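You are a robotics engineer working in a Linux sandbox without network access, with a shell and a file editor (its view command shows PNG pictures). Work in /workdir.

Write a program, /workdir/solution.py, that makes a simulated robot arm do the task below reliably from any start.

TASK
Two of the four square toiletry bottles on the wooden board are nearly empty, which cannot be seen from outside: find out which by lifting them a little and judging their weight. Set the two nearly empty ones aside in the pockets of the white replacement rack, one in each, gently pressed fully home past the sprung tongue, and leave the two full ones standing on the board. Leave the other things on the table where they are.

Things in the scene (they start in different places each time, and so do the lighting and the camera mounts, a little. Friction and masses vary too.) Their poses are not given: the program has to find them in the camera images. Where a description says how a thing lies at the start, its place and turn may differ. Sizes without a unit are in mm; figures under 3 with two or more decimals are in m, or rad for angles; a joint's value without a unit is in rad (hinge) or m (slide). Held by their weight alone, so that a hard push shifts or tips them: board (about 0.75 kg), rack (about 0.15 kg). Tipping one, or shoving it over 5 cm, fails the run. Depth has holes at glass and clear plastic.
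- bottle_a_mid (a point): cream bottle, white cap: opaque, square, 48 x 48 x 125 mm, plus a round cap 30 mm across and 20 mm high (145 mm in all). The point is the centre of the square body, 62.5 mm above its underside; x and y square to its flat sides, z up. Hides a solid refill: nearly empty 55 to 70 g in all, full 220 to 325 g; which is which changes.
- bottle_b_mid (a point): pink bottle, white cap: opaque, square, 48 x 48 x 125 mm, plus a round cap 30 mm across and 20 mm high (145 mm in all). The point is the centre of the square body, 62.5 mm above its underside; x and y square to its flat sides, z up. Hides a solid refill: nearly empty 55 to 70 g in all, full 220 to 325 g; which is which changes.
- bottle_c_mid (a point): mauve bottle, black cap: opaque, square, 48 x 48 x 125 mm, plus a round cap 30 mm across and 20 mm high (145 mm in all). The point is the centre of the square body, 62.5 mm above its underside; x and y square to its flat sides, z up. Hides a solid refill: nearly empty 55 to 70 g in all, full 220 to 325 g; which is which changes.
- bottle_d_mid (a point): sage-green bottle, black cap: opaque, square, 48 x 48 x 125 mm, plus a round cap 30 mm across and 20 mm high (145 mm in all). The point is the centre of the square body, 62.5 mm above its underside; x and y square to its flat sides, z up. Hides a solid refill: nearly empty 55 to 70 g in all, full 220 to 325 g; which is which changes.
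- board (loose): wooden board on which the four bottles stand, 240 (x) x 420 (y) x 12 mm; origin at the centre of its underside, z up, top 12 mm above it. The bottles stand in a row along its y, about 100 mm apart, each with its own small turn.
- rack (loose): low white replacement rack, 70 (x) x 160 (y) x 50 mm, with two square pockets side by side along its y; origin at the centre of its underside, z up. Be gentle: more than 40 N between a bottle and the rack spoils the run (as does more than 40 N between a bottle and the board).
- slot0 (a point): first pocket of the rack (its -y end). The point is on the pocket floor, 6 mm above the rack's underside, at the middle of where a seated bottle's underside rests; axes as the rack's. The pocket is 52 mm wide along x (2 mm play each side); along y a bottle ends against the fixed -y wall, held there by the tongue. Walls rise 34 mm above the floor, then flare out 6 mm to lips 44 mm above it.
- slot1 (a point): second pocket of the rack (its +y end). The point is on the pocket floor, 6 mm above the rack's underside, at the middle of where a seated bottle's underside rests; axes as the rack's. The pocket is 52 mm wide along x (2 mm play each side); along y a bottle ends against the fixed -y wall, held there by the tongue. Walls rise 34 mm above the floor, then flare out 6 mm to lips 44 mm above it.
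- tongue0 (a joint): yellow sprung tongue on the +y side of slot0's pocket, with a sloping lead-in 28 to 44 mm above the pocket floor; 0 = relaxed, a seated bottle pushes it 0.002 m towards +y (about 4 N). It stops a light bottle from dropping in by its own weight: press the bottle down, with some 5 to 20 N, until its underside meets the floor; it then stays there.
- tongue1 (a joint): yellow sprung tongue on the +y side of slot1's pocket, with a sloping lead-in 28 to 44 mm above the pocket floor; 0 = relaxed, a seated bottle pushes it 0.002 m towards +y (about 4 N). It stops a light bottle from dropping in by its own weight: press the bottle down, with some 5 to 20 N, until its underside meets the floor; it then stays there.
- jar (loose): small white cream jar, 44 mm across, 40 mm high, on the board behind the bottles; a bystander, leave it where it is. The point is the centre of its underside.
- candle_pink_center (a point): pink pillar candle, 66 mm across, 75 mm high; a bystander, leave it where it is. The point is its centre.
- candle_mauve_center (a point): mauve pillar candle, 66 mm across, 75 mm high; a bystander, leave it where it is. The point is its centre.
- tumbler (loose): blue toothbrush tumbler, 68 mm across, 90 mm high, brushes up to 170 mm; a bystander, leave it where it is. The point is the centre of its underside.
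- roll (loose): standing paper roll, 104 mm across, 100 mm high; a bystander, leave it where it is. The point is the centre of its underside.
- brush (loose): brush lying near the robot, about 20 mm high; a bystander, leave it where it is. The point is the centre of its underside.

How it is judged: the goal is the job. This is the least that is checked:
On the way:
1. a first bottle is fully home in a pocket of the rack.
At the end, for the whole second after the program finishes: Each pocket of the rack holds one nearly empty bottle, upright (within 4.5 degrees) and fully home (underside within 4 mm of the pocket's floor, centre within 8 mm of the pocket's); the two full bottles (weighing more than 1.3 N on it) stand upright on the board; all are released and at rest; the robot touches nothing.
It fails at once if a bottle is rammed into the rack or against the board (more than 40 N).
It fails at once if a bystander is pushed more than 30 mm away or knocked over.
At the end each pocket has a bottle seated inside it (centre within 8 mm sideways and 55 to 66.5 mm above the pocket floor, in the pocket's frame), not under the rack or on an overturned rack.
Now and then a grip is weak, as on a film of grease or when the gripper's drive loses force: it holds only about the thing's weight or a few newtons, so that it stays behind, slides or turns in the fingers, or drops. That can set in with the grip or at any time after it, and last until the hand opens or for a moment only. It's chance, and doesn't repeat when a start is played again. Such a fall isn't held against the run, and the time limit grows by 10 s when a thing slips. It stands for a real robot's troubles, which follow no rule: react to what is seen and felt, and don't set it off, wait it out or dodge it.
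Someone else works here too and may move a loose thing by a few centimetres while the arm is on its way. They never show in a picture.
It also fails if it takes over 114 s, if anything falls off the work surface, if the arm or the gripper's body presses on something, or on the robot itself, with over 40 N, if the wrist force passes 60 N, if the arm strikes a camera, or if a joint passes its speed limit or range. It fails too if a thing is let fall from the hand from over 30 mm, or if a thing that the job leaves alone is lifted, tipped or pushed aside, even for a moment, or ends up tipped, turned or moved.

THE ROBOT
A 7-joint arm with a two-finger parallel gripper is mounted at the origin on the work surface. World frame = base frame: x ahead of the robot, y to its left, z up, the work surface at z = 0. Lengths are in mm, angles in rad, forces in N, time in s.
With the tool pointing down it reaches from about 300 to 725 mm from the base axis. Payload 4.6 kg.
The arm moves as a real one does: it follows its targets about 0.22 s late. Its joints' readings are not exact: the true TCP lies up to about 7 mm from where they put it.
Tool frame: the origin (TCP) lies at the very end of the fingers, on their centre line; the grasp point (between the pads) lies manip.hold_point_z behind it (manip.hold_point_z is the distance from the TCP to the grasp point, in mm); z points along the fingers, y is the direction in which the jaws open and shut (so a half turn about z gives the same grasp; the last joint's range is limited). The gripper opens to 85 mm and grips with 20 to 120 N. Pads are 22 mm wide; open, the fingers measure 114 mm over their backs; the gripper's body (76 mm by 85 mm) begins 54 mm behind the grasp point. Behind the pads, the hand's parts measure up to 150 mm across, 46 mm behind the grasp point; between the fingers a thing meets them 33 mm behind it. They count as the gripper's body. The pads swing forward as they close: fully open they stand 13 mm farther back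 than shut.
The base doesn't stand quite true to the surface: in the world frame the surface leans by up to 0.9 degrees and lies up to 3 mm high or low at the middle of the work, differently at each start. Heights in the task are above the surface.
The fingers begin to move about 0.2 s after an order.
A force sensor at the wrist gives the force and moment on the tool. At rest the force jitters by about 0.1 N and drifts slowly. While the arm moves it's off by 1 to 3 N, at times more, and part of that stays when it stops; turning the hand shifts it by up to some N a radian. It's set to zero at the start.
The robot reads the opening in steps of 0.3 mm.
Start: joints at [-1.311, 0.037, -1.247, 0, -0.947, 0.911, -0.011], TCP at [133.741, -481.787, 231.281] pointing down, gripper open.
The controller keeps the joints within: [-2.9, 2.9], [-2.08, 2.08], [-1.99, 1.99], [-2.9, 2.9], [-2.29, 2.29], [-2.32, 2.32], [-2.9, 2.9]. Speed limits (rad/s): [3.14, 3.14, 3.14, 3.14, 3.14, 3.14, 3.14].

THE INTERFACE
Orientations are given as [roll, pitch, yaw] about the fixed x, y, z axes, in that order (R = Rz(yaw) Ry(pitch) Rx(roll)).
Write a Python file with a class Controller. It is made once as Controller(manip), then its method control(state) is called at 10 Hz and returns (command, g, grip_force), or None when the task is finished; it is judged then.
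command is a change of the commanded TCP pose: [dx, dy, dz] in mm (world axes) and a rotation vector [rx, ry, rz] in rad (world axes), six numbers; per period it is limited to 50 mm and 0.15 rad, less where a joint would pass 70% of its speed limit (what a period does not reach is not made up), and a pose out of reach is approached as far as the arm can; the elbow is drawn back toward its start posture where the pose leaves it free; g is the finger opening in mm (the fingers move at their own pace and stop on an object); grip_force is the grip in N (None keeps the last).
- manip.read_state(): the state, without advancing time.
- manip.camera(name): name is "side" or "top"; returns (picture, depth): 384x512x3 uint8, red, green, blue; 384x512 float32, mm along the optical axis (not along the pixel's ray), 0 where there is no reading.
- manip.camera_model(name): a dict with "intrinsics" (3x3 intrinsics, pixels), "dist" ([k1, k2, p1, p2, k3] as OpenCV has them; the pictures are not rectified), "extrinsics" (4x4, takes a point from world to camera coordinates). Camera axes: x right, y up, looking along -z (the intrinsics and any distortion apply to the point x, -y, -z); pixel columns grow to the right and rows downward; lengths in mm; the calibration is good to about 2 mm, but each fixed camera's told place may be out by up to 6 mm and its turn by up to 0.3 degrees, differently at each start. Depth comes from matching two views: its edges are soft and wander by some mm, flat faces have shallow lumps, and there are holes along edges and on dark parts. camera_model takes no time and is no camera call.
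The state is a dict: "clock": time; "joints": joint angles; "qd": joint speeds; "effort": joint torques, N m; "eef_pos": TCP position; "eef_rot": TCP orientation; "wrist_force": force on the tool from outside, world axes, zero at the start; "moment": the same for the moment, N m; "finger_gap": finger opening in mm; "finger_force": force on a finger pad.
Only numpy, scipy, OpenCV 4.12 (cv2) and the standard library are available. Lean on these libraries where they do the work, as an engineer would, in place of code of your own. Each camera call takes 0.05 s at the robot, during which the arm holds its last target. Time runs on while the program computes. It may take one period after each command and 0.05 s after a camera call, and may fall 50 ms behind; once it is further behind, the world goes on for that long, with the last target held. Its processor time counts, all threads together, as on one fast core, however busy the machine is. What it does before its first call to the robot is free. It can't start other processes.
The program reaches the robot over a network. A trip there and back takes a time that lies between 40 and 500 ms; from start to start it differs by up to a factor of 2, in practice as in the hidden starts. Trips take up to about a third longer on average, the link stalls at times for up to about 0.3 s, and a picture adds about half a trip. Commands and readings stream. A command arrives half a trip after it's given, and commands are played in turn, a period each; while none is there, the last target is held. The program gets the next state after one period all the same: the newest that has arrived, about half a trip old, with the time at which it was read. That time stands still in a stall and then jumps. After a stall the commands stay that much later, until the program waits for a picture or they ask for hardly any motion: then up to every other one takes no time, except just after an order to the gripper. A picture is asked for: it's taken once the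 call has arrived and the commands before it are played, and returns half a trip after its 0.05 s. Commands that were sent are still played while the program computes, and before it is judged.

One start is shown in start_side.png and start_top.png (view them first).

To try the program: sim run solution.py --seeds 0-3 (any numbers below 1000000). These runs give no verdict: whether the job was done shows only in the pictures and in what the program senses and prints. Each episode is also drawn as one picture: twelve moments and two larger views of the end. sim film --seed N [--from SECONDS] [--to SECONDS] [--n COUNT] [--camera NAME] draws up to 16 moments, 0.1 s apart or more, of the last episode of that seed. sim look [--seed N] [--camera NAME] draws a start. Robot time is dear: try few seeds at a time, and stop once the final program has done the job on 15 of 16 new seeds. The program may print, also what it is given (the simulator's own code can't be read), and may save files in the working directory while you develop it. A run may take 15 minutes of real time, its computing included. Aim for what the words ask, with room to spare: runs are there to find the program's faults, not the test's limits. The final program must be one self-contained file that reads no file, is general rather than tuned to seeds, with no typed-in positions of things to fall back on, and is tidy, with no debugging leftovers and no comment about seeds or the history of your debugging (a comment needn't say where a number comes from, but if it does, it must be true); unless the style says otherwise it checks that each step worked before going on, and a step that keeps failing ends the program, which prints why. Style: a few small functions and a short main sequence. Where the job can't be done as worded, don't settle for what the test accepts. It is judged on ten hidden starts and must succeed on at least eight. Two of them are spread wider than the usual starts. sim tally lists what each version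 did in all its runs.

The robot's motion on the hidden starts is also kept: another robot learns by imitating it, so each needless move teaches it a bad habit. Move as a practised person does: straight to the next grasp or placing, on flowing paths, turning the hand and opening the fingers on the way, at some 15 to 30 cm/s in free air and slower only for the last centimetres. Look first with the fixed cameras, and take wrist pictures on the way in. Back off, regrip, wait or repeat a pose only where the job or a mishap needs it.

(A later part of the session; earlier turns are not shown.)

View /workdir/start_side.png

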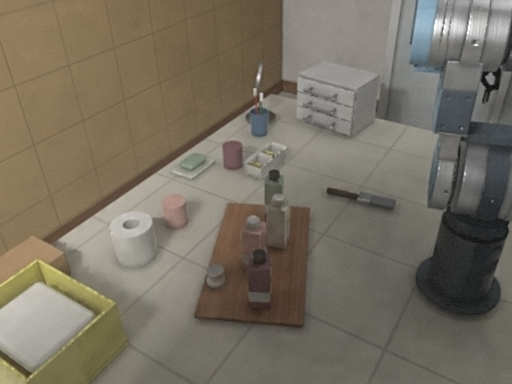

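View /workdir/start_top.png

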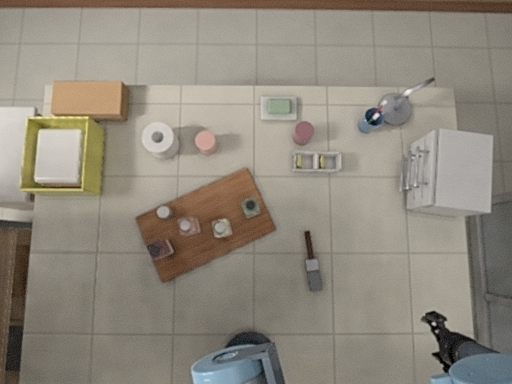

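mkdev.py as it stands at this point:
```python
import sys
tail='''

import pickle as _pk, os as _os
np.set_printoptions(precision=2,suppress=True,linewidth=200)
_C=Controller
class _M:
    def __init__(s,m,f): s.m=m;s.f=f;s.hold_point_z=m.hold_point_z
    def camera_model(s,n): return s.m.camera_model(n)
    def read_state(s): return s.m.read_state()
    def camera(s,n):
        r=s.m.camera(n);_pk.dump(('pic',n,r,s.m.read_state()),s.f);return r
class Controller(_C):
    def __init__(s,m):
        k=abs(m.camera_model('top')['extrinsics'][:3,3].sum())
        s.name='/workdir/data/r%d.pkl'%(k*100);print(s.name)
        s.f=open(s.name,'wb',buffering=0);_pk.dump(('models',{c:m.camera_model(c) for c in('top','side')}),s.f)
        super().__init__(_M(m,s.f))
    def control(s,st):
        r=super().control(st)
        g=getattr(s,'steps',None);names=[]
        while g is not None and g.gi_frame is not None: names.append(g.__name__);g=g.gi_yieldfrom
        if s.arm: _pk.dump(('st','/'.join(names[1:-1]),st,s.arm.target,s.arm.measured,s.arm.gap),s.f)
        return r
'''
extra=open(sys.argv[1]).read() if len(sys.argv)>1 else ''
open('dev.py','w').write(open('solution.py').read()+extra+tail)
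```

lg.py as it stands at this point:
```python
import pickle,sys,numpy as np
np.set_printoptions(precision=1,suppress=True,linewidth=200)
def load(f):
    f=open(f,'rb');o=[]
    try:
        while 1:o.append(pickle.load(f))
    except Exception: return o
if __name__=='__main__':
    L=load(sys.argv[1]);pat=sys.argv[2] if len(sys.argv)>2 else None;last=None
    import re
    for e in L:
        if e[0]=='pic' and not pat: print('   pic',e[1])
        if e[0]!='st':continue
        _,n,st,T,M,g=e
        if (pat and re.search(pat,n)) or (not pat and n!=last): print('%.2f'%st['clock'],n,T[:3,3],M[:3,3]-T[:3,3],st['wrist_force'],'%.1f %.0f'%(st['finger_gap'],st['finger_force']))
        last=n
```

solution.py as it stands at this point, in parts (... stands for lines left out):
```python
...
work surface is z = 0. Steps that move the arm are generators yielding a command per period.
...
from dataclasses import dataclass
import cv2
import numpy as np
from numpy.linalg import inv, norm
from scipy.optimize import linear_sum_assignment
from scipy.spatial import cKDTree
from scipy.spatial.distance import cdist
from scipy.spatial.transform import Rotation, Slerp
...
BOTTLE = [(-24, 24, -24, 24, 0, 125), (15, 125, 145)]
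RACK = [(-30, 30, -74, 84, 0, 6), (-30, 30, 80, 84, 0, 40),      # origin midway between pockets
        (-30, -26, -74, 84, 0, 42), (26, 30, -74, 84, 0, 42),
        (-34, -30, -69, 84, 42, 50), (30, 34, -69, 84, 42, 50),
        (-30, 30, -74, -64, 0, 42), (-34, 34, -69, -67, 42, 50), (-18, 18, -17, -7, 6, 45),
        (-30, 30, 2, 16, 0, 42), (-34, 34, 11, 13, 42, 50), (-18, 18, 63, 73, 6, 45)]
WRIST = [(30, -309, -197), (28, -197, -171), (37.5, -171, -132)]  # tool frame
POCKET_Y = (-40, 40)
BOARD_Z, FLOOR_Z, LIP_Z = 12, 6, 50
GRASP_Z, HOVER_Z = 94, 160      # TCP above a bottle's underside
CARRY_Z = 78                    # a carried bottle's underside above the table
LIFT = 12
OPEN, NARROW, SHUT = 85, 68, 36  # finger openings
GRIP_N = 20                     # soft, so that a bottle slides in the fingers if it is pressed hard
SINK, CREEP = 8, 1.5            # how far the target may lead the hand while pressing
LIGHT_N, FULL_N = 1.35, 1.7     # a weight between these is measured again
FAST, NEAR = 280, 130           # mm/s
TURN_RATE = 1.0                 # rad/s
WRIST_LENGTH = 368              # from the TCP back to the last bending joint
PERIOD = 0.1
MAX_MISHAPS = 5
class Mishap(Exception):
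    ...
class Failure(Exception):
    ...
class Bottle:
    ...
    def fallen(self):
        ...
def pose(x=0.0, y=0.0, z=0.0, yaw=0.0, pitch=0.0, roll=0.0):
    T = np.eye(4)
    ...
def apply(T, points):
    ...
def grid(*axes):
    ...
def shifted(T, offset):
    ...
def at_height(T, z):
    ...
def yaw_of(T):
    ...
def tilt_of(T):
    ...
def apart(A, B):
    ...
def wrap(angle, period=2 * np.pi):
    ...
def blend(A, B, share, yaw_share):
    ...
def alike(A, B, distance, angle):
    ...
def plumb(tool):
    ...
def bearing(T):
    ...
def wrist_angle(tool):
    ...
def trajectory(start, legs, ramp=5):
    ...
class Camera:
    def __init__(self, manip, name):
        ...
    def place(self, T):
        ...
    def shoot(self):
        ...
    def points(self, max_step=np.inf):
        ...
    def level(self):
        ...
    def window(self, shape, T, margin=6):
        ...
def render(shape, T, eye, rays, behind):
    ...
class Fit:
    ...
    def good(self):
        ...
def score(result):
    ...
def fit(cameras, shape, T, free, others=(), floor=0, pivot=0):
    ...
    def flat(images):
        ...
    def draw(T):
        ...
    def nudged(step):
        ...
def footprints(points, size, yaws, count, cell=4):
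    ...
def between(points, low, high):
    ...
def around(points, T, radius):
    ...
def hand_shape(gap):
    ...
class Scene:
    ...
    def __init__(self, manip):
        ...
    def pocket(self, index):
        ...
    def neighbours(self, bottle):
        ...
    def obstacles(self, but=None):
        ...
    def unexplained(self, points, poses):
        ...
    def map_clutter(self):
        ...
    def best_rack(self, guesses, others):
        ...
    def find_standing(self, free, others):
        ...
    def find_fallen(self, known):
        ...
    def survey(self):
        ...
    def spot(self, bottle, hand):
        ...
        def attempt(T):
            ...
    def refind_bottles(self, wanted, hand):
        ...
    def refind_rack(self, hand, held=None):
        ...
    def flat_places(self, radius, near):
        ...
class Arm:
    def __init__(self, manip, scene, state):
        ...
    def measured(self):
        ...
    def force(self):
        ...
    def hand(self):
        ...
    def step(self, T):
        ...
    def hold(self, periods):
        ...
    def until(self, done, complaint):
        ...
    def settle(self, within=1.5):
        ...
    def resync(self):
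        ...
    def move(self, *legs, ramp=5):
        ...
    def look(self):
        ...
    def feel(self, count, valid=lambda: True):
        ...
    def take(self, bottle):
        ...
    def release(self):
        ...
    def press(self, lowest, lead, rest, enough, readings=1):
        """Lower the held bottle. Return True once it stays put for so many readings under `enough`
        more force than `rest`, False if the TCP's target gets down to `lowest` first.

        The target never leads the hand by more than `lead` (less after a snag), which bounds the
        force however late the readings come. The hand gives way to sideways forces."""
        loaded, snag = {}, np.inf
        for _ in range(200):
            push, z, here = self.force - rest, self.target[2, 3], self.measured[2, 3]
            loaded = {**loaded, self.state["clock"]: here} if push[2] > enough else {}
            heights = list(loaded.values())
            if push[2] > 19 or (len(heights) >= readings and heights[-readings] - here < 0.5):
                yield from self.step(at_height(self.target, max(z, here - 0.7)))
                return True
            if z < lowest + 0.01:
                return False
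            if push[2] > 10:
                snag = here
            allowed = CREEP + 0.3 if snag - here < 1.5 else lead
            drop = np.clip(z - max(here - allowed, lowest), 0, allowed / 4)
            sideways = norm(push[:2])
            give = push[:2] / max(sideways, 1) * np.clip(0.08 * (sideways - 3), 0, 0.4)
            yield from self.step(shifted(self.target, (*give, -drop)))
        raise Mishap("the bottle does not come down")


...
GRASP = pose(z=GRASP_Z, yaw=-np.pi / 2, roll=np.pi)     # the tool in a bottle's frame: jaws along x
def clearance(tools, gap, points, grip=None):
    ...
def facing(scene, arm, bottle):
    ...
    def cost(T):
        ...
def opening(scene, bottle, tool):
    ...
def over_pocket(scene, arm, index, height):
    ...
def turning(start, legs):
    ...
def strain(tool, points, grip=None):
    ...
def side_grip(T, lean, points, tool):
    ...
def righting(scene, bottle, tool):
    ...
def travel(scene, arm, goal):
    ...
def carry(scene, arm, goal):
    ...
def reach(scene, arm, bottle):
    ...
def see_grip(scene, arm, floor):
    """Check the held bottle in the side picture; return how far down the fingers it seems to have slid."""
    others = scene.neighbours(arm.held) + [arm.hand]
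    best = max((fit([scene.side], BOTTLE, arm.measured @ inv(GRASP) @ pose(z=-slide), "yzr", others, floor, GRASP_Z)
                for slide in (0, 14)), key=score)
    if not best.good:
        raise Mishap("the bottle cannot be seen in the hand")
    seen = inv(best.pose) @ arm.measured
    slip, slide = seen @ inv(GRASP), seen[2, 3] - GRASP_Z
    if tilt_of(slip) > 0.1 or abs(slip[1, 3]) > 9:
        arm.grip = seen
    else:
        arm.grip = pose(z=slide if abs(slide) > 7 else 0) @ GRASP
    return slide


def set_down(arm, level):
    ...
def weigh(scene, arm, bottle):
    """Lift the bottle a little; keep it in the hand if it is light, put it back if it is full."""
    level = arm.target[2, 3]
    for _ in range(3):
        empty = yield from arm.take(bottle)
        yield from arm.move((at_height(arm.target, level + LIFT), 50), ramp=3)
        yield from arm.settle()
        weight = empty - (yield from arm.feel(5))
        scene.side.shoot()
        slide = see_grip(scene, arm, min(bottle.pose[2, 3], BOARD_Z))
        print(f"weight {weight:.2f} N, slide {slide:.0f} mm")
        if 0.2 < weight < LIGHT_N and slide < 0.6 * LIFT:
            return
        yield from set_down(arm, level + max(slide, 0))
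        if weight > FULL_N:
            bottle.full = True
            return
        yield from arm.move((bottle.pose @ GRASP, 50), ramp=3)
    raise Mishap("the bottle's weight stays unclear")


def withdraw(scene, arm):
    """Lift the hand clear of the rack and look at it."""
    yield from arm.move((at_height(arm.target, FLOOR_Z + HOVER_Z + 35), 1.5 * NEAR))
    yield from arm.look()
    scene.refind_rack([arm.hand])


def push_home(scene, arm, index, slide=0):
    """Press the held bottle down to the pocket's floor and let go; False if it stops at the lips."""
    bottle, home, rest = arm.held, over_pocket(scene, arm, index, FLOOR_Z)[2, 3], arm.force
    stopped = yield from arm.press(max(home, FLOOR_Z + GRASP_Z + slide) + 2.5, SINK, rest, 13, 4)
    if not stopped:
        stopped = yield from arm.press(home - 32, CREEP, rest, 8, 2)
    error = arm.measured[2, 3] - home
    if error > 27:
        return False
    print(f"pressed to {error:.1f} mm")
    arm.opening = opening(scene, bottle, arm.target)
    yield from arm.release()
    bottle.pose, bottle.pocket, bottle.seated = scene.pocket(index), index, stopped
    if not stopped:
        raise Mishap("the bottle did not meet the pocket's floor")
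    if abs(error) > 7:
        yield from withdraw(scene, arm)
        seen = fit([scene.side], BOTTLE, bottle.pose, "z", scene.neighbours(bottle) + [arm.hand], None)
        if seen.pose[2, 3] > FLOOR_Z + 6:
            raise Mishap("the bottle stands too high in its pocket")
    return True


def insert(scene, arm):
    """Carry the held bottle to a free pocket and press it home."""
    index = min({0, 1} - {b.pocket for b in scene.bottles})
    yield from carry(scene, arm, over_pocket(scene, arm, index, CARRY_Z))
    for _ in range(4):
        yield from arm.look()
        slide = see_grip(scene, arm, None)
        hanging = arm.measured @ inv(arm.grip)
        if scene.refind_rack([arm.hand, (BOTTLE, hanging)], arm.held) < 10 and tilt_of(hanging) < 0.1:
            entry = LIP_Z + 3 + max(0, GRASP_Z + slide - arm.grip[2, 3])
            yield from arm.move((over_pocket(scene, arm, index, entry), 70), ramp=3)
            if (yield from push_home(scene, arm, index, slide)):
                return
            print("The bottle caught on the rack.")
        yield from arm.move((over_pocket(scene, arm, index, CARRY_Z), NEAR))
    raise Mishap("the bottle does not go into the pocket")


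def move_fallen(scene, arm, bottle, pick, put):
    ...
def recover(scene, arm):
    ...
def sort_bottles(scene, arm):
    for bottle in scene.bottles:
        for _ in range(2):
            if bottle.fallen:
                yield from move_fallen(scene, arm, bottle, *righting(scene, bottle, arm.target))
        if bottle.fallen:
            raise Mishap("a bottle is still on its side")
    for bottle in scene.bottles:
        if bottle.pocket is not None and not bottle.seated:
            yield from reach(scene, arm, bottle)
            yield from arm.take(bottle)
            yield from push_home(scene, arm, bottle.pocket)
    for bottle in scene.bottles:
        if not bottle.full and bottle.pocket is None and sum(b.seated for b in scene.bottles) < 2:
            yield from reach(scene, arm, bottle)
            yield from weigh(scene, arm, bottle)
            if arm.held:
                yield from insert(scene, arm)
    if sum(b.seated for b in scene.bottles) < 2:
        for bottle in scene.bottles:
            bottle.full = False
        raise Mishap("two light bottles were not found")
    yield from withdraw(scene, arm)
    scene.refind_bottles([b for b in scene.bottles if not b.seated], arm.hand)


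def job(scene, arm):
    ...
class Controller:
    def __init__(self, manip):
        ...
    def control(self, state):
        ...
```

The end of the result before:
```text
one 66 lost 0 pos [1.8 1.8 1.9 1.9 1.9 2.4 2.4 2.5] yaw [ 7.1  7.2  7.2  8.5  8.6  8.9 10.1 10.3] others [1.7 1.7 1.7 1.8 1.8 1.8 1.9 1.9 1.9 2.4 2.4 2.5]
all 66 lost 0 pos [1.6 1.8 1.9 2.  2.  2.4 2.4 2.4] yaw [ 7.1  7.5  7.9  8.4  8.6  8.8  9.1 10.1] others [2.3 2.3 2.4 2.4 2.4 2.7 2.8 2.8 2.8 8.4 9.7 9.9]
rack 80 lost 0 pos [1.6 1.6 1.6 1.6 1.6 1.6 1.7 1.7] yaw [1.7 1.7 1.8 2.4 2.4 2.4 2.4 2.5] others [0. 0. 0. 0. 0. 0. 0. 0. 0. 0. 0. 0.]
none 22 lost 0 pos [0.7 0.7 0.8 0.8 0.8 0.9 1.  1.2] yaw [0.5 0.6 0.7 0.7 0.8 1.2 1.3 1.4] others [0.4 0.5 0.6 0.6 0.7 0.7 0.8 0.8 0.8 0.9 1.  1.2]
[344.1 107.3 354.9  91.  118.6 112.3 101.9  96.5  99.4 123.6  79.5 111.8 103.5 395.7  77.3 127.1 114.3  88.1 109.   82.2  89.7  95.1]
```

```bash
cd /workdir; python3 - <<'E'
s=open('solution.py').read()
a="        if 0.2 < weight < LIGHT_N and slide < 0.6 * LIFT:\n"
assert a in s
s=s.replace(a,"        gripped_well = slide < 0.6 * LIFT and arm.state[\"finger_gap\"] < 50.5\n        if 0.2 < weight < LIGHT_N and gripped_well:\n")
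open('solution.py','w').write(s)
E
cat > x_slip.py <<'E'

_step=Arm.step;_slack=[True];_k=[0]
def step(self,T):
    for c,g,f in _step(self,T):
        if g!=SHUT and _k[0]>0 and self.state['finger_gap']<56: _slack[0]=False
        if g==SHUT:_k[0]=1
        yield c,(50 if g==SHUT and _slack[0] else g),f
Arm.step=step
_ph=push_home;_n=[0];_op=over_pocket;_off=[0]
def push_home(scene,arm,index,slide=0):
    _n[0]+=1
    if _n[0]==1:_slack[0]=True
    if _n[0]==2:
        yield from arm.move((shifted(arm.target,(7,-10,0)),50))
    return (yield from _ph(scene,arm,index,slide))
E
python3 mkdev.py x_slip.py; sim run dev.py --seeds 2-3 | grep -v drawn; python3 lg.py data/r166773.pkl push_home/press | sed 's/sort_bottles.insert.//' | awk 'NR%3==0' | head -70
```

```text
seed 2: ran (60.83 s, 1.32 s of it while the program computed)
  peaks (forces smoothed over 0.04 s; joint_speed as a share of its limit): {'wrist_N': 25.06, 'joint_speed': 0.27}; upsets: ['rack was moved 19 mm at 27.1 s']
  printed:
    /workdir/data/r166773.pkl
    weight 0.03 N, slide 11 mm
    weight 0.54 N, slide -2 mm
    pressed to -1.0 mm
    weight 0.93 N, slide 0 mm
    The bottle caught on the rack.
    pressed to -2.2 mm
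    Done: both light bottles are home.
seed 3: ran (84.3 s, 1.42 s of it while the program computed)
  peaks (forces smoothed over 0.04 s; joint_speed as a share of its limit): {'wrist_N': 28.41, 'joint_speed': 0.21}; upsets: ['rack was moved 25 mm at 2.5 s']
  printed:
    /workdir/data/r173490.pkl
    weight 0.31 N, slide 9 mm
    weight 0.76 N, slide 0 mm
    pressed to -20.0 mm
    weight 3.04 N, slide -0 mm
    weight 0.92 N, slide -2 mm
    The bottle caught on the rack.
    pressed to -5.6 mm
    Done: both light bottles are home.
2 run
30.36 push_home/push_home/press [ 647.8 -249.   145. ] [0.7 0.3 7. ] [-2.2  0.8 -0.4] 48.1 20
30.66 push_home/push_home/press [ 647.8 -249.   139.7] [0.3 0.  8. ] [-2.1  1.1  0.2] 49.9 0
30.96 push_home/push_home/press [ 647.8 -249.   135.1] [ 0.1 -0.1  8. ] [-2.2  0.8  0.3] 49.9 0
31.26 push_home/push_home/press [ 647.8 -249.   130.7] [ 0.1 -0.2  8. ] [-1.8  0.9  0. ] 49.9 0
31.56 push_home/push_home/press [ 647.8 -249.   126.1] [ 0.1 -0.2  8. ] [-2.  1.  0.] 49.9 0
31.86 push_home/push_home/press [ 647.8 -249.   121.5] [ 0.  -0.3  8. ] [-1.8  1.2  0.2] 49.9 0
32.15 push_home/push_home/press [ 647.8 -249.   117.1] [-0.  -0.4  8. ] [-2.   1.1  0.2] 49.9 0
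32.46 push_home/push_home/press [ 647.8 -249.   112.2] [-0.1 -0.4  8. ] [-2.1  1.2  0.2] 49.9 0
32.75 push_home/push_home/press [ 647.8 -249.   107.9] [ 0.  -0.2  7.8] [-1.9  0.9  0.2] 49.9 0
33.06 push_home/push_home/press [ 647.8 -249.   103.7] [ 0.  -0.2  8. ] [-2.   0.8  0.3] 49.9 0
33.35 push_home/push_home/press [ 647.8 -249.   102.5] [-0.  -0.2  4.3] [-1.6  1.   0.2] 49.9 0
33.66 push_home/push_home/press [ 647.8 -249.   102.2] [ 0.3 -0.4  1.5] [-1.5  0.1  5.1] 49.9 0
33.95 push_home/push_home/press [ 647.8 -249.   101.7] [ 0.3 -0.4  1.5] [-1.9 -0.3  5.9] 49.9 0
34.26 push_home/push_home/press [ 647.8 -249.   101.1] [ 0.3 -0.4  1.5] [-1.5  0.1  5.9] 49.9 0
34.47 push_home/push_home/press [ 647.8 -249.   100.9] [ 0.4 -0.5  1.5] [-1.5  0.1  5.9] 49.9 0
34.86 push_home/push_home/press [ 647.8 -249.   100.3] [ 0.4 -0.5  1.5] [-1.6 -0.1  6.1] 49.9 0
35.16 push_home/push_home/press [ 647.8 -249.    99.9] [ 0.4 -0.5  1.5] [-1.8 -0.3  6.7] 49.9 0
35.45 push_home/push_home/press [ 647.8 -249.    99.6] [ 0.4 -0.5  1.5] [-1.8 -0.3  6.8] 49.9 0
35.76 push_home/push_home/press [ 647.8 -249.    99.2] [ 0.4 -0.5  1.5] [-1.7 -0.5  6.9] 49.9 0
36.05 push_home/push_home/press [ 647.8 -249.    98.8] [ 0.4 -0.5  1.5] [-1.8 -0.5  7.4] 49.9 0
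36.36 push_home/push_home/press [ 647.8 -249.    98.5] [ 0.4 -0.5  1.5] [-1.8 -0.4  7.3] 49.9 0
36.66 push_home/push_home/press [ 647.8 -249.    98.2] [ 0.5 -0.5  1.5] [-1.9 -0.   7. ] 49.9 0
36.96 push_home/push_home/press [ 647.8 -249.    97.8] [ 0.5 -0.5  1.5] [-1.7 -0.3  7.6] 49.9 0
48.33 push_home/push_home/press [ 640.2 -181.5  145. ] [-3.5  4.9  2. ] [-2.   1.2 -0.4] 48.1 21
48.62 push_home/push_home/press [ 640.2 -181.5  139.1] [-0.5  0.6  8. ] [-2.3  1.4 -0.7] 48.1 21
48.92 push_home/push_home/press [ 640.2 -181.5  137.5] [ 0.6 -0.2  6.6] [-1.7  3.7 12.1] 48.1 19
51.23 push_home/push_home/press [ 633.4 -172.3  147. ] [-0.4 -0.1 10.8] [-2.3  1.3 -1. ] 47.8 21
51.53 push_home/push_home/press [ 633.4 -172.3  141. ] [-0.  -0.2  7.7] [-1.9  1.  -0.7] 47.8 21
51.83 push_home/push_home/press [ 633.4 -172.3  136.9] [ 0.  -0.2  8. ] [-2.   1.3 -0.8] 47.8 21
52.13 push_home/push_home/press [ 633.4 -172.3  132.1] [ 0.  -0.2  8. ] [-1.5  0.9 -0.4] 47.8 21
52.43 push_home/push_home/press [ 633.4 -172.3  127.3] [ 0.  -0.2  8. ] [-2.   0.8 -1. ] 47.8 21
52.73 push_home/push_home/press [ 633.4 -172.3  122.9] [ 0.2 -0.4  8. ] [-1.8 -0.6  1.2] 47.8 21
53.02 push_home/push_home/press [ 633.4 -172.3  118.5] [ 0.2 -0.4  8. ] [-1.6 -0.9  4.5] 47.8 21
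53.33 push_home/push_home/press [ 633.4 -172.3  114.5] [-0.1 -0.2  6.9] [-1.9 -0.5  2.2] 47.8 21
53.63 push_home/push_home/press [ 633.4 -172.3  110.1] [ 0.  -0.3  8. ] [-2.1  0.1  1.7] 47.8 21
53.93 push_home/push_home/press [ 633.4 -172.3  104.9] [-0.  -0.3  8. ] [-1.7 -0.5  1.7] 47.8 21
54.23 push_home/push_home/press [ 633.4 -172.3  102.5] [ 0.  -0.3  6. ] [-1.9 -0.5  1.6] 47.8 21
54.53 push_home/push_home/press [ 633.4 -172.3  102.5] [-0.  -0.2  1.5] [-1.9 -0.6  1.5] 47.8 21
54.83 push_home/push_home/press [ 633.4 -172.3  101.3] [ 0.  -0.3  1.5] [-2.4 -0.5  1.7] 47.8 21
55.13 push_home/push_home/press [ 633.4 -172.3  100.8] [ 0.3 -0.3  1.5] [-2.2  0.2  2.1] 47.8 21
55.43 push_home/push_home/press [ 633.4 -172.3  100.1] [ 0.2 -0.3  1.5] [-1.5  0.2  2. ] 47.8 21
55.73 push_home/push_home/press [ 633.4 -172.3   99.3] [ 0.1 -0.2  1.5] [-1.5 -0.4  1.9] 47.8 21
56.03 push_home/push_home/press [ 633.4 -172.3   98.6] [-0.  -0.2  1.5] [-1.8 -0.7  1.8] 47.8 21
56.33 push_home/push_home/press [ 633.4 -172.3   97.8] [-0.  -0.2  1.5] [-1.5 -0.6  1.6] 47.8 21
56.63 push_home/push_home/press [ 633.4 -172.3   97. ] [-0.  -0.2  1.5] [-1.7 -0.4  1.5] 47.8 21
56.93 push_home/push_home/press [ 633.4 -172.3   96.4] [ 0.  -0.2  1.5] [-2.6 -0.7  4.6] 47.8 21
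```

```bash
cd /workdir; python3 - <<'E'
s=open('solution.py').read()
def rep(a,b):
    global s
    assert s.count(a)==1,a
    s=s.replace(a,b)
def cut(a,b,new):
    global s
    i=s.index(a);j=s.index(b,i);s=s[:i]+new+s[j:]
rep("SINK, CREEP = 8, 1.5 ","HOME_N = 13                     # more than it takes to pass the tongue\nSINK, CREEP = 8, 1.8 ")
rep("CREEP + 0.3 if","CREEP if")
rep("for slide in (0, 14))","for slide in (-16, 0, 16))")
cut("def withdraw","def insert",'''def push_home(scene, arm, index, slide=0):
    """Press the held bottle down to the pocket's floor and let go; False if it stops at the lips."""
    bottle, home, rest = arm.held, over_pocket(scene, arm, index, FLOOR_Z)[2, 3], arm.force
    stopped = yield from arm.press(max(home, FLOOR_Z + GRASP_Z + slide) + 2.5, SINK, rest, HOME_N, 4)
    if not stopped:
        stopped = yield from arm.press(home - 32, CREEP, rest, HOME_N, 2)
    scene.side.shoot()
    height = arm.measured[2, 3] - GRASP_Z - see_grip(scene, arm, None) - FLOOR_Z
    print(f"pressed to {arm.measured[2, 3] - home:.1f} mm, seen {height:.1f}")
    if height > 27:
        return False
    arm.opening = opening(scene, bottle, arm.target)
    yield from arm.release()
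    bottle.pose, bottle.pocket, bottle.seated = scene.pocket(index), index, stopped
    if not stopped or height > 10:
        raise Mishap("the bottle is not down on the pocket's floor")
    return True


''')
rep('''    yield from withdraw(scene, arm)
''','''    yield from arm.move((at_height(arm.target, FLOOR_Z + HOVER_Z + 25), 1.5 * NEAR))
    yield from arm.look()
    scene.refind_rack([arm.hand])
''')
open('solution.py','w').write(s)
E
python3 mkdev.py x_slip.py; sim run dev.py --seeds 2 | grep -v drawn; python3 lg.py data/r166773.pkl push_home/press | sed 's/sort_bottles.insert.//' | awk 'NR%5==0' | sed -n 7,28p;  python3 mkdev.py; sim run dev.py --seeds 11-12 | grep -v drawn
```

```text
seed 2: ran (66.1 s, 1.42 s of it while the program computed)
  peaks (forces smoothed over 0.04 s; joint_speed as a share of its limit): {'wrist_N': 27.47, 'joint_speed': 0.27}; upsets: ['rack was moved 19 mm at 25.1 s']
  printed:
    /workdir/data/r166773.pkl
    weight 0.11 N, slide 11 mm
    weight 0.44 N, slide -1 mm
    pressed to -20.8 mm, seen 0.9
    weight 0.77 N, slide -1 mm
    pressed to 42.7 mm, seen 42.3
    The bottle caught on the rack.
    pressed to -1.4 mm, seen 1.5
    Done: both light bottles are home.
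1 run
31.55 push_home/push_home/press [ 647.8 -249.7  102.7] [ 0.1 -0.3  1.7] [-2.   0.6  1.8] 49.9 0
32.04 push_home/push_home/press [ 647.8 -249.7  101.3] [ 0.2 -0.3  1.8] [-1.9  0.1  5.2] 49.9 0
32.48 push_home/push_home/press [ 647.8 -249.7  100.2] [ 0.2 -0.4  1.8] [-1.7  0.2  5.5] 49.9 0
33.05 push_home/push_home/press [ 647.8 -249.7   98.9] [ 0.2 -0.4  1.8] [-1.9 -0.1  6.4] 49.9 0
33.55 push_home/push_home/press [ 647.8 -249.7   97.7] [ 0.3 -0.4  1.8] [-1.8 -0.3  7.5] 49.9 0
34.05 push_home/push_home/press [ 647.8 -249.7   96.7] [ 0.3 -0.4  1.8] [-1.8 -0.2  7.2] 49.9 0
34.47 push_home/push_home/press [ 647.8 -249.7   96. ] [ 0.5 -0.5  1.8] [-1.2 -0.8  8.9] 49.9 0
35.04 push_home/push_home/press [ 647.8 -249.7   94.4] [-0.1 -0.2  1.8] [-2.   1.5  4.1] 49.9 0
35.55 push_home/push_home/press [ 647.8 -249.7   93. ] [ 0.  -0.2  1.8] [-2.2  1.3  5. ] 49.9 0
36.05 push_home/push_home/press [ 647.8 -249.7   91.6] [ 0.  -0.2  1.8] [-2.1  1.2  5.5] 49.9 0
36.55 push_home/push_home/press [ 647.8 -249.7   90.2] [ 0.  -0.3  1.8] [-2.   1.5  5.6] 49.9 0
37.05 push_home/push_home/press [ 647.8 -249.7   88.8] [ 0.1 -0.3  1.8] [-2.   1.7  6. ] 49.9 0
37.55 push_home/push_home/press [ 647.8 -249.7   87.5] [ 0.1 -0.3  1.8] [-2.1  1.8  6.1] 49.9 0
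38.04 push_home/push_home/press [ 647.8 -249.7   86.2] [ 0.1 -0.3  1.8] [-2.2  1.6  7. ] 49.9 0
38.55 push_home/push_home/press [ 647.8 -249.7   84.9] [ 0.  -0.3  1.8] [-2.   1.7  6.9] 49.9 0
39.05 push_home/push_home/press [ 647.8 -249.7   83.6] [ 0.  -0.3  1.8] [-2.   1.8  6.9] 49.9 0
39.55 push_home/push_home/press [ 647.8 -249.7   82.3] [ 0.  -0.4  1.8] [-1.9  1.9  7.1] 49.9 0
40.05 push_home/push_home/press [ 647.8 -249.7   81.1] [-0.  -0.4  1.8] [-2.5  2.1  7.4] 49.9 0
40.55 push_home/push_home/press [ 647.8 -249.7   79.9] [-0.  -0.4  1.8] [-2.1  2.2  8. ] 49.9 0
41.05 push_home/push_home/press [ 647.8 -249.7   78.8] [-0.  -0.4  1.8] [-2.1  2.5  8.1] 49.9 0
41.55 push_home/push_home/press [ 647.8 -249.7   78. ] [ 0.2 -0.5  1.8] [-1.7  2.1 12.3] 49.9 0
53.58 push_home/push_home/press [ 640.6 -182.4  145.6] [-3.5  5.   2. ] [-2.1  1.5 -0.8] 48.3 20
seed 11: ran (55.44 s, 1.42 s of it while the program computed)
  peaks (forces smoothed over 0.04 s; joint_speed as a share of its limit): {'wrist_N': 17.49, 'joint_speed': 0.24}
  printed:
    /workdir/data/r169900.pkl
    weight 2.75 N, slide -1 mm
    weight 0.58 N, slide -1 mm
    pressed to 0.6 mm, seen 1.0
    weight 3.17 N, slide 2 mm
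    weight 0.65 N, slide 1 mm
    pressed to -0.5 mm, seen -1.5
    Done: both light bottles are home.
seed 12: ran (62.55 s, 1.36 s of it while the program computed)
  peaks (forces smoothed over 0.04 s; joint_speed as a share of its limit): {'wrist_N': 23.58, 'joint_speed': 0.26}
  printed:
    /workdir/data/r168764.pkl
    weight 3.30 N, slide -1 mm
    weight 0.81 N, slide -1 mm
    pressed to -1.7 mm, seen 4.1
    weight 0.18 N, slide 12 mm
    weight 0.39 N, slide 1 mm
    pressed to -0.0 mm, seen 2.0
    Done: both light bottles are home.
2 run
```

```bash
cd /workdir; wc -l solution.py; sed -n 1,140p solution.py
```

```bash
cd /workdir; sed -n '/^class Arm/,$p' solution.py
```

```text
936 solution.py
"""Weigh four bottles by lifting them and press the two light ones into the rack.

Poses are 4x4 matrices in the table frame: the side camera's world, levelled so that the
work surface is z = 0. Steps that move the arm are generators yielding a command per period.
"""
from dataclasses import dataclass

import cv2
import numpy as np
from numpy.linalg import inv, norm
from scipy.optimize import linear_sum_assignment
from scipy.spatial import cKDTree
from scipy.spatial.distance import cdist
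from scipy.spatial.transform import Rotation, Slerp

# Shapes are lists of boxes (x0, x1, y0, y1, z0, z1) and cylinders about z (radius, z0, z1).
BOTTLE = [(-24, 24, -24, 24, 0, 125), (15, 125, 145)]
RACK = [(-30, 30, -74, 84, 0, 6), (-30, 30, 80, 84, 0, 40),      # origin midway between pockets
        (-30, -26, -74, 84, 0, 42), (26, 30, -74, 84, 0, 42),
        (-34, -30, -69, 84, 42, 50), (30, 34, -69, 84, 42, 50),
        (-30, 30, -74, -64, 0, 42), (-34, 34, -69, -67, 42, 50), (-18, 18, -17, -7, 6, 45),
        (-30, 30, 2, 16, 0, 42), (-34, 34, 11, 13, 42, 50), (-18, 18, 63, 73, 6, 45)]
WRIST = [(30, -309, -197), (28, -197, -171), (37.5, -171, -132)]  # tool frame

POCKET_Y = (-40, 40)
BOARD_Z, FLOOR_Z, LIP_Z = 12, 6, 50
GRASP_Z, HOVER_Z = 94, 160      # TCP above a bottle's underside
CARRY_Z = 78                    # a carried bottle's underside above the table
LIFT = 12
OPEN, NARROW, SHUT = 85, 68, 36  # finger openings
GRIP_N = 20                     # soft, so that a bottle slides in the fingers if it is pressed hard
HOME_N = 13                     # more than it takes to pass the tongue
SINK, CREEP = 8, 1.8            # how far the target may lead the hand while pressing
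LIGHT_N, FULL_N = 1.35, 1.7     # a weight between these is measured again
FAST, NEAR = 280, 130           # mm/s
TURN_RATE = 1.0                 # rad/s
WRIST_LENGTH = 368              # from the TCP back to the last bending joint
PERIOD = 0.1
MAX_MISHAPS = 5


class Mishap(Exception):
    """A step did not work; the scene has to be looked at afresh."""


class Failure(Exception):
    """The job cannot go on."""


@dataclass(eq=False)
class Bottle:
    pose: np.ndarray            # at the middle of the underside
    full: bool = False          # weighed and found full
    pocket: int = None          # the pocket it stands in
    seated: bool = False        # pressed home there

    @property
    def fallen(self):
        return tilt_of(self.pose) > 0.7


# ---------------------------------------------------------------- geometry

def pose(x=0.0, y=0.0, z=0.0, yaw=0.0, pitch=0.0, roll=0.0):
    T = np.eye(4)
    T[:3, :3] = Rotation.from_euler("xyz", [roll, pitch, yaw]).as_matrix()
    T[:3, 3] = x, y, z
    return T


def apply(T, points):
    return np.asarray(points) @ T[:3, :3].T + T[:3, 3]


def grid(*axes):
    return np.reshape(np.meshgrid(*axes), (len(axes), -1)).T


def shifted(T, offset):
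    return pose(*offset) @ T


def at_height(T, z):
    return shifted(T, (0, 0, z - T[2, 3]))


def yaw_of(T):
    return np.arctan2(T[1, 0], T[0, 0])


def tilt_of(T):
    return np.arccos(np.clip(T[2, 2], -1, 1))


def apart(A, B):
    return norm(A[:2, 3] - B[:2, 3])


def wrap(angle, period=2 * np.pi):
    return (angle + period / 2) % period - period / 2


def blend(A, B, share, yaw_share):
    """A, moved and turned part of the way to B."""
    return shifted(A, share * (B[:3, 3] - A[:3, 3])) @ pose(yaw=yaw_share * wrap(yaw_of(B) - yaw_of(A)))


def alike(A, B, distance, angle):
    return apart(A, B) < distance and abs(wrap(yaw_of(B) - yaw_of(A))) < angle


def plumb(tool):
    """The tool pose swung about its tip until it points straight down."""
    swing = Rotation.align_vectors([0, 0, -1], tool[:3, 2])[0]
    return pose(*tool[:3, 3], yaw_of(swing.as_matrix() @ tool[:3, :3]), roll=np.pi)


def bearing(T):
    return np.arctan2(T[1, 3], T[0, 3])


def wrist_angle(tool):
    """The last joint's angle: exact when the tool points down, rough when it leans."""
    return wrap(bearing(tool) - yaw_of(plumb(tool)))


def trajectory(start, legs, ramp=5):
    """Poses, one per period, through legs of (pose, speed), with rounded corners and ends."""
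    poses = np.array([start] + [T for T, _ in legs])
    turns = Rotation.from_matrix(poses[:, :3, :3])
    spans = np.maximum(norm(np.diff(poses[:, :3, 3], axis=0), axis=1) / [v for _, v in legs],
                       (turns[1:] * turns[:-1].inv()).magnitude() / TURN_RATE)
    knots = np.r_[0, np.cumsum(spans + 1e-6)]
    times = np.clip(np.arange(2 - ramp, knots[-1] / PERIOD + ramp) * PERIOD, 0, knots[-1])
    tracks = [np.interp(times, knots, c) for c in poses[:, :3, 3].T] + [times]
    *place, progress = [np.convolve(t, np.ones(ramp) / ramp, "valid") for t in tracks]
    path = np.tile(np.eye(4), (len(progress), 1, 1))
    path[:, :3, 3] = np.transpose(place)
    path[:, :3, :3] = Slerp(knots, turns)(np.clip(progress, 0, knots[-1])).as_matrix()
    return path
```

```text
class Arm:
    def __init__(self, manip, scene, state):
        self.manip, self.scene, self.state = manip, scene, state
        self.gap = self.opening = OPEN
        self.bias = None            # where the side camera sees the hand, less where the joints put it
        self.target = self.home = self.measured
        self.held = None            # the bottle in the hand
        self.grip = None            # the tool's pose in that bottle's frame

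    @property
    def measured(self):
        T = inv(self.scene.table) @ pose(*self.state["eef_pos"], *self.state["eef_rot"][::-1])
        return T if self.bias is None else shifted(T, self.bias)

    @property
    def force(self):
        return self.state["wrist_force"]

    @property
    def hand(self):
        return hand_shape(self.state["finger_gap"]), self.measured

    def step(self, T):
        axes = self.scene.table[:3, :3]
        turn = Rotation.from_matrix(T[:3, :3] @ self.target[:3, :3].T).as_rotvec()
        command = np.r_[axes @ (T[:3, 3] - self.target[:3, 3]), axes @ turn]
        self.target = T
        yield command, self.gap, GRIP_N
        if self.gap == SHUT and self.state["finger_gap"] < 42:
            self.held, self.gap = None, self.opening
            raise Mishap("the bottle is not between the fingers")

    def hold(self, periods):
        for _ in range(periods):
            yield from self.step(self.target)

    def until(self, done, complaint):
        for _ in range(25):
            if done():
                return
            yield from self.hold(1)
        raise Mishap(complaint)

    def settle(self, within=1.5):
        yield from self.until(lambda: norm((self.measured - self.target)[:3, 3]) < within,
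                              "the arm does not reach its target")

    def resync(self):
        """Stop, and take the place where the arm comes to rest as the target."""
        yield from self.hold(6)
        yield from self.until(lambda: abs(self.state["qd"]).max() < 0.02, "the arm does not stop")
        self.target = self.measured

    def move(self, *legs, ramp=5):
        """Move through legs of (pose, speed); stop if a force builds up against the motion."""
        start = self.force
        for T in trajectory(self.target, legs, ramp):
            yield from self.step(T)
            way = (T - self.measured)[:3, 3]
            if (start - self.force) @ way > 15 * norm(way) and norm(self.force) > 15:
                yield from self.step(shifted(self.measured, (0, 0, 3)))
                raise Mishap("the hand ran into something")

    def look(self):
        """Come to rest, take a side picture and correct the hand's place by it."""
        yield from self.hold(3)
        self.scene.side.shoot()
        self.state = self.manip.read_state()
        wrist = fit([self.scene.side], WRIST, self.measured, "xyz", floor=None)
        change = wrist.pose[:3, 3] - self.measured[:3, 3]
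        if wrist.good and norm(change) < 22:
            if self.bias is None:
                self.bias = np.zeros(3)
            else:
                change *= (0.7, 0.7, 0.4)       # the height is the noisiest part of the fit
            self.bias = self.bias + change
            self.target = shifted(self.target, change)

    def feel(self, count, valid=lambda: True):
        """The mean upward force over `count` readings, or over as many as are valid."""
        readings = {self.state["clock"]: self.force[2]}
        while len(readings) < count:
            yield from self.hold(1)
            if not valid():
                break
            readings[self.state["clock"]] = self.force[2]
        return np.mean(list(readings.values()))

    def take(self, bottle):
        """Close on a bottle; return the upward force felt before the fingers touched it."""
        yield from self.settle()
        self.gap = SHUT
        empty = yield from self.feel(6, lambda: self.state["finger_gap"] > 64)
        yield from self.until(lambda: self.state["finger_gap"] < 54, "the fingers do not close on the bottle")
        self.held, self.grip = bottle, inv(bottle.pose) @ self.target
        return empty

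    def release(self):
        self.held, self.gap = None, self.opening
        yield from self.until(lambda: self.state["finger_gap"] > 56, "the fingers do not open")

    def press(self, lowest, lead, rest, enough, readings=1):
        """Lower the held bottle. Return True once it stays put for so many readings under `enough`
        more force than `rest`, False if the TCP's target gets down to `lowest` first.

        The target never leads the hand by more than `lead` (less after a snag), which bounds the
        force however late the readings come. The hand gives way to sideways forces."""
        loaded, snag = {}, np.inf
        for _ in range(200):
            push, z, here = self.force - rest, self.target[2, 3], self.measured[2, 3]
            loaded = {**loaded, self.state["clock"]: here} if push[2] > enough else {}
            heights = list(loaded.values())
            if push[2] > 19 or (len(heights) >= readings and heights[-readings] - here < 0.5):
                yield from self.step(at_height(self.target, max(z, here - 0.7)))
                return True
            if z < lowest + 0.01:
                return False
            if push[2] > 10:
                snag = here
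            allowed = CREEP if snag - here < 1.5 else lead
            drop = np.clip(z - max(here - allowed, lowest), 0, allowed / 4)
            sideways = norm(push[:2])
            give = push[:2] / max(sideways, 1) * np.clip(0.08 * (sideways - 3), 0, 0.4)
            yield from self.step(shifted(self.target, (*give, -drop)))
        raise Mishap("the bottle does not come down")


# ---------------------------------------------------------------- planning

GRASP = pose(z=GRASP_Z, yaw=-np.pi / 2, roll=np.pi)     # the tool in a bottle's frame: jaws along x


def clearance(tools, gap, points, grip=None):
    """The least sideways room between the points and the hand (and a held bottle) over tool poses."""
    probes = [((0, side * y, z), radius) for side in (-1, 1)
              for y, z, radius in ((gap / 2 + 6, -8, 13), (gap / 2 + 12, -55, 22))]
    probes += [((0, 0, -z), radius) for z, radius in ((130, 45), (210, 40), (290, 45), (WRIST_LENGTH, 80))]
    if grip is not None:
        probes.append((inv(grip)[:3, 3], 34))
    room = np.inf
    for local, radius in probes:
        centres = np.array([apply(T, local) for T in tools])
        lowest = centres[:, 2] - 10 - radius * np.array([norm(T[:2, 2]) for T in tools])
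        high = points[points[:, 2] > lowest.min()]
        distances = cdist(centres[:, :2], high[:, :2])[high[:, 2] > lowest[:, None]]
        room = min(room, distances.min(initial=np.inf) - radius)
    return room


def facing(scene, arm, bottle):
    """The bottle's pose, turned by quarters so that the open fingers have room on its x sides."""
    points = scene.obstacles(bottle)

    def cost(T):
        angle = wrist_angle(T @ GRASP)
        return (max(0, 35 - clearance([T @ GRASP], OPEN, points)) / 8 + abs(angle - wrist_angle(arm.target))
                + abs(wrap(yaw_of(T) - yaw_of(scene.rack), np.pi)) + 100 * (abs(angle) > 2.8))
    return min((bottle.pose @ pose(yaw=k * np.pi / 2) for k in range(4)), key=cost)


def opening(scene, bottle, tool):
    return OPEN if clearance([tool], OPEN, scene.obstacles(bottle)) > 12 else NARROW


def over_pocket(scene, arm, index, height):
    """The tool pose that holds the bottle over a pocket, its underside at `height`."""
    tools = [at_height(scene.pocket(index), height) @ pose(yaw=flip) @ arm.grip for flip in (0, np.pi)]
    return min(tools, key=lambda T: abs(wrist_angle(T) - wrist_angle(arm.target)) + 100 * (abs(wrist_angle(T)) > 2.8))


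def turning(start, legs):
    """The legs, halved, with the hand's turn spread over their level travel and made the way
    round that keeps the last joint in range."""
    goal, halves = legs[-1][0], []
    for before, (T, speed) in zip([start] + [T for T, _ in legs], legs):
        halves += [(shifted(T, (before - T)[:3, 3] / 2), speed), (T, speed)]
    lengths = np.cumsum([apart(A, B) for A, (B, _) in zip([start] + [T for T, _ in halves], halves)]) + 1e-6
    turn = bearing(goal) - bearing(start) - wrist_angle(goal) + wrist_angle(start)
    return [(T @ pose(yaw=yaw_of(plumb(T)) - yaw_of(plumb(start)) - turn * length / lengths[-1]), speed)
            for (T, speed), length in zip(halves, lengths)]


def strain(tool, points, grip=None):
    """How awkward a pose is for the arm: 0 is easy, 100 and more is impossible."""
    wrist = norm(apply(tool, (0, 0, -WRIST_LENGTH))[:2])
    stretch = max(0, 450 - wrist, wrist - 690) / 15 if tool[2, 2] > -0.95 else 0
    room = clearance([tool], OPEN if grip is not None else NARROW, points, grip)
    return stretch + max(0, 25 - room) / 8 + 100 * (room < 0) + 10 * max(0, abs(wrist_angle(tool)) - 1.9)


def side_grip(T, lean, points, tool):
    """The easiest grip (strain, tool in the bottle's frame) on a bottle lying at T, with the hand
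    leaning over the cap by `lean`, for a hand that comes from the pose `tool`."""
    options = [(pose(y=-4 - 5 * np.sin(lean), z=along, roll=-np.pi / 2 - lean) @ pose(yaw=flip), (100 - along) / 50)
               for along in ((100, 75, 55) if lean else (100, 75, 50, 25)) for flip in (-np.pi / 2, np.pi / 2)]
    return min(((strain(T @ grip, points) + extra + abs(wrist_angle(T @ grip) - wrist_angle(tool)) / 4, grip)
                for grip, extra in options), key=lambda option: option[0])


def righting(scene, bottle, tool):
    """Tool poses (pick, put) for the next move with a fallen bottle.

    Gripped with the hand leaning 45 degrees, it can be stood up with the hand leaning the other
    way. Where the arm cannot lean like that, the bottle is first laid down where it can."""
    points = scene.obstacles(bottle)
    cost, grip = side_grip(bottle.pose, np.pi / 4, points, tool)
    if cost < 4:
        places = [p for p in scene.flat_places(45, bottle.pose) if p[2] == BOARD_Z or not bottle.full]
        goals = [(pose(*p, k * np.pi / 6), 0) for p in places[:60:4] for k in range(12)]
    else:
        cost, grip = side_grip(bottle.pose, 0, points, tool)
        lying = [pose(x, y, z + 24, bearing(pose(x, y)) + flip, roll=-np.pi / 2) @ pose(z=-68)
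                 for x, y, z in scene.flat_places(75, bottle.pose)[:36:3] for flip in (0, np.pi)]
        goals = [(T, 3 * side_grip(T, np.pi / 4, points, T @ grip)[0]) for T in lying]
    pick = bottle.pose @ grip
    costs = [extra + strain(T @ grip, points, grip) + apart(T, pick) / 150
             + abs(wrist_angle(T @ grip) - wrist_angle(pick)) for T, extra in goals]
    if max(cost, min(costs, default=100)) >= 100:
        raise Failure("there is no room to stand the fallen bottle up")
    return pick, goals[np.argmin(costs)][0] @ grip


# ---------------------------------------------------------------- the job

def travel(scene, arm, goal):
    """Take the empty hand to a pose, over whatever stands in the way."""
    start, points = arm.target, scene.obstacles()
    line = np.linspace(start[:2, 3], goal[:2, 3], 20)
    clear = points[cdist(points[:, :2], line).min(1) < 80, 2].max(initial=0) + 20
    legs = [(at_height(start, clear), 1.5 * NEAR)] if start[2, 3] < clear - 8 else []
    if goal[2, 3] < clear - 8:
        legs.append((at_height(goal, clear), FAST))
    yield from arm.move(*turning(start, legs + [(goal, FAST)]))


def carry(scene, arm, goal):
    """Take the held bottle to `goal`: straight, round the taller things, or else over them."""
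    start, points = arm.target, scene.obstacles(arm.held)
    up, length = at_height(start, goal[2, 3]), max(apart(goal, start), 1)
    way = (goal[:3, 3] - up[:3, 3]) / length
    across = np.cross(way, [0, 0, 1])
    routes = [[(shifted(up, min(50, length / 3) * way), 1.5 * NEAR)], [(up, 1.5 * NEAR)]]
    routes += [[(shifted(up, side * across + ahead * way), 1.5 * NEAR),
                (shifted(goal, side * across / 2 - min(100, length / 2) * way), FAST)]
               for side in (30, -30, 60, -60, 90, -90, 120, -120, 150) for ahead in (50, 0)]
    needed = min(22, clearance([start, goal], 48, points, arm.grip) - 4)
    for legs in routes:
        path = trajectory(start, turning(start, legs + [(goal, FAST)]))
        radii = norm(path[:, :2, 3], axis=1)
        if 300 < radii.min() and radii.max() < 725 and clearance(path, 48, points, arm.grip) >= needed:
            break
    else:
        legs = [(at_height(T, 200 + GRASP_Z), FAST) for T in (start, goal)]
    yield from arm.move(*turning(start, legs + [(goal, FAST)]))


def reach(scene, arm, bottle):
    """Bring the open fingers round a standing bottle, making sure of its place from just above."""
    for _ in range(3):
        expected = facing(scene, arm, bottle)
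        yield from travel(scene, arm, expected @ pose(z=HOVER_Z - GRASP_Z) @ GRASP)
        yield from arm.look()
        scene.refind_bottles([bottle], arm.hand)
        if apart(bottle.pose, expected) < 10:
            break
    else:
        raise Mishap("the bottle does not stay in place")
    bottle.pose = facing(scene, arm, bottle)
    arm.gap = arm.opening = opening(scene, bottle, bottle.pose @ GRASP)
    yield from arm.move((bottle.pose @ pose(z=45) @ GRASP, NEAR), (bottle.pose @ GRASP, 0.7 * NEAR), ramp=4)


def see_grip(scene, arm, floor):
    """Check the held bottle in the side picture; return how far down the fingers it seems to have slid."""
    others = scene.neighbours(arm.held) + [arm.hand]
    best = max((fit([scene.side], BOTTLE, arm.measured @ inv(GRASP) @ pose(z=-slide), "yzr", others, floor, GRASP_Z)
                for slide in (-16, 0, 16)), key=score)
    if not best.good:
        raise Mishap("the bottle cannot be seen in the hand")
    seen = inv(best.pose) @ arm.measured
    slip, slide = seen @ inv(GRASP), seen[2, 3] - GRASP_Z
    if tilt_of(slip) > 0.1 or abs(slip[1, 3]) > 9:
        arm.grip = seen
    else:
        arm.grip = pose(z=slide if abs(slide) > 7 else 0) @ GRASP
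    return slide


def set_down(arm, level):
    """Lower the held bottle until it touches, a little below the TCP height `level`, and let go."""
    rest = arm.force
    touched = yield from arm.press(level, SINK, rest, 1.5)
    if not touched and not (yield from arm.press(level - 35, CREEP, rest, 1.5)):
        raise Mishap("there is no surface under the bottle")
    yield from arm.release()


def weigh(scene, arm, bottle):
    """Lift the bottle a little; keep it in the hand if it is light, put it back if it is full."""
    level = arm.target[2, 3]
    for _ in range(3):
        empty = yield from arm.take(bottle)
        yield from arm.move((at_height(arm.target, level + LIFT), 50), ramp=3)
        yield from arm.settle()
        weight = empty - (yield from arm.feel(5))
        scene.side.shoot()
        slide = see_grip(scene, arm, min(bottle.pose[2, 3], BOARD_Z))
        print(f"weight {weight:.2f} N, slide {slide:.0f} mm")
        gripped_well = slide < 0.6 * LIFT and arm.state["finger_gap"] < 50.5
        if 0.2 < weight < LIGHT_N and gripped_well:
            return
        yield from set_down(arm, level + max(slide, 0))
        if weight > FULL_N:
            bottle.full = True
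            return
        yield from arm.move((bottle.pose @ GRASP, 50), ramp=3)
    raise Mishap("the bottle's weight stays unclear")


def push_home(scene, arm, index, slide=0):
    """Press the held bottle down to the pocket's floor and let go; False if it stops at the lips."""
    bottle, home, rest = arm.held, over_pocket(scene, arm, index, FLOOR_Z)[2, 3], arm.force
    stopped = yield from arm.press(max(home, FLOOR_Z + GRASP_Z + slide) + 2.5, SINK, rest, HOME_N, 4)
    if not stopped:
        stopped = yield from arm.press(home - 32, CREEP, rest, HOME_N, 2)
    scene.side.shoot()
    height = arm.measured[2, 3] - GRASP_Z - see_grip(scene, arm, None) - FLOOR_Z
    print(f"pressed to {arm.measured[2, 3] - home:.1f} mm, seen {height:.1f}")
    if height > 27:
        return False
    arm.opening = opening(scene, bottle, arm.target)
    yield from arm.release()
    bottle.pose, bottle.pocket, bottle.seated = scene.pocket(index), index, stopped
    if not stopped or height > 10:
        raise Mishap("the bottle is not down on the pocket's floor")
    return True


def insert(scene, arm):
    """Carry the held bottle to a free pocket and press it home."""
    index = min({0, 1} - {b.pocket for b in scene.bottles})
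    yield from carry(scene, arm, over_pocket(scene, arm, index, CARRY_Z))
    for _ in range(4):
        yield from arm.look()
        slide = see_grip(scene, arm, None)
        hanging = arm.measured @ inv(arm.grip)
        if scene.refind_rack([arm.hand, (BOTTLE, hanging)], arm.held) < 10 and tilt_of(hanging) < 0.1:
            entry = LIP_Z + 3 + max(0, GRASP_Z + slide - arm.grip[2, 3])
            yield from arm.move((over_pocket(scene, arm, index, entry), 70), ramp=3)
            if (yield from push_home(scene, arm, index, slide)):
                return
            print("The bottle caught on the rack.")
        yield from arm.move((over_pocket(scene, arm, index, CARRY_Z), NEAR))
    raise Mishap("the bottle does not go into the pocket")


def move_fallen(scene, arm, bottle, pick, put):
    points, approach = scene.obstacles(bottle), pick @ pose(z=-60)
    arm.gap = arm.opening = NARROW
    yield from travel(scene, arm, at_height(plumb(approach), 190))
    yield from arm.move((at_height(approach, 120), FAST), (approach, NEAR))
    yield from arm.resync()
    yield from arm.move((approach, NEAR), (pick, 0.6 * NEAR))
    yield from arm.take(bottle)
    for height in (165, 215, 290):
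        level = turning(plumb(pick), [(at_height(plumb(T), height), FAST) for T in (pick, put)])
        legs = [(shifted(pick, (0, 0, 70)), NEAR), *level[1:3],
                (at_height(put, height), FAST), (shifted(put, (0, 0, 25)), NEAR)]
        if clearance(trajectory(pick, legs)[8:-8], 48, points, arm.grip) > 10:
            break
    yield from arm.move(*legs)
    bottle.pose = put @ inv(arm.grip)
    yield from arm.resync()
    yield from arm.move((shifted(put, (0, 0, 15)), 60), ramp=3)
    yield from set_down(arm, put[2, 3] + 4)
    away = arm.target @ pose(z=-70)
    yield from arm.move((away, NEAR), (at_height(plumb(away), away[2, 3] + 50), NEAR))


def recover(scene, arm):
    """Put back a bottle that is still held, clear the cameras' view and find everything afresh."""
    yield from arm.resync()
    if arm.held and not arm.held.fallen:
        place = arm.held.pose @ arm.grip
        if apart(place, arm.target) > 15:
            yield from carry(scene, arm, shifted(place, (0, 0, CARRY_Z)))
            yield from arm.move((shifted(place, (0, 0, 25)), NEAR))
        yield from set_down(arm, place[2, 3] + 10)
    elif arm.held:
        yield from set_down(arm, 55)
    yield from arm.release()
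    yield from arm.move((shifted(arm.target, (0, 0, 70)), NEAR),
                        (at_height(plumb(arm.target), max(240, arm.target[2, 3] + 80)), FAST))
    yield from travel(scene, arm, arm.home)
    scene.survey()


def sort_bottles(scene, arm):
    for bottle in scene.bottles:
        for _ in range(2):
            if bottle.fallen:
                yield from move_fallen(scene, arm, bottle, *righting(scene, bottle, arm.target))
        if bottle.fallen:
            raise Mishap("a bottle is still on its side")
    for bottle in scene.bottles:
        if bottle.pocket is not None and not bottle.seated:
            yield from reach(scene, arm, bottle)
            yield from arm.take(bottle)
            yield from push_home(scene, arm, bottle.pocket)
    for bottle in scene.bottles:
        if not bottle.full and bottle.pocket is None and sum(b.seated for b in scene.bottles) < 2:
            yield from reach(scene, arm, bottle)
            yield from weigh(scene, arm, bottle)
            if arm.held:
                yield from insert(scene, arm)
    if sum(b.seated for b in scene.bottles) < 2:
        for bottle in scene.bottles:
            bottle.full = False
        raise Mishap("two light bottles were not found")
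    yield from arm.move((at_height(arm.target, FLOOR_Z + HOVER_Z + 25), 1.5 * NEAR))
    yield from arm.look()
    scene.refind_rack([arm.hand])
    scene.refind_bottles([b for b in scene.bottles if not b.seated], arm.hand)


def job(scene, arm):
    for attempt in range(1 + MAX_MISHAPS):
        try:
            if attempt:
                yield from recover(scene, arm)
            yield from sort_bottles(scene, arm)
            print("Done: both light bottles are home.")
            return
        except Mishap as mishap:
            print(f"At {arm.state['clock']:.0f} s: {mishap}.")
    raise Failure("too many steps went wrong")


class Controller:
    def __init__(self, manip):
        self.manip, self.arm, self.steps = manip, None, None

    def control(self, state):
        try:
            if self.arm is None:
                scene = Scene(self.manip)
                self.arm = Arm(self.manip, scene, state)
                self.steps = job(scene, self.arm)
            self.arm.state = state
            return next(self.steps, None)
        except Failure as reason:
            print(f"Stopped: {reason}.")
            return None
```

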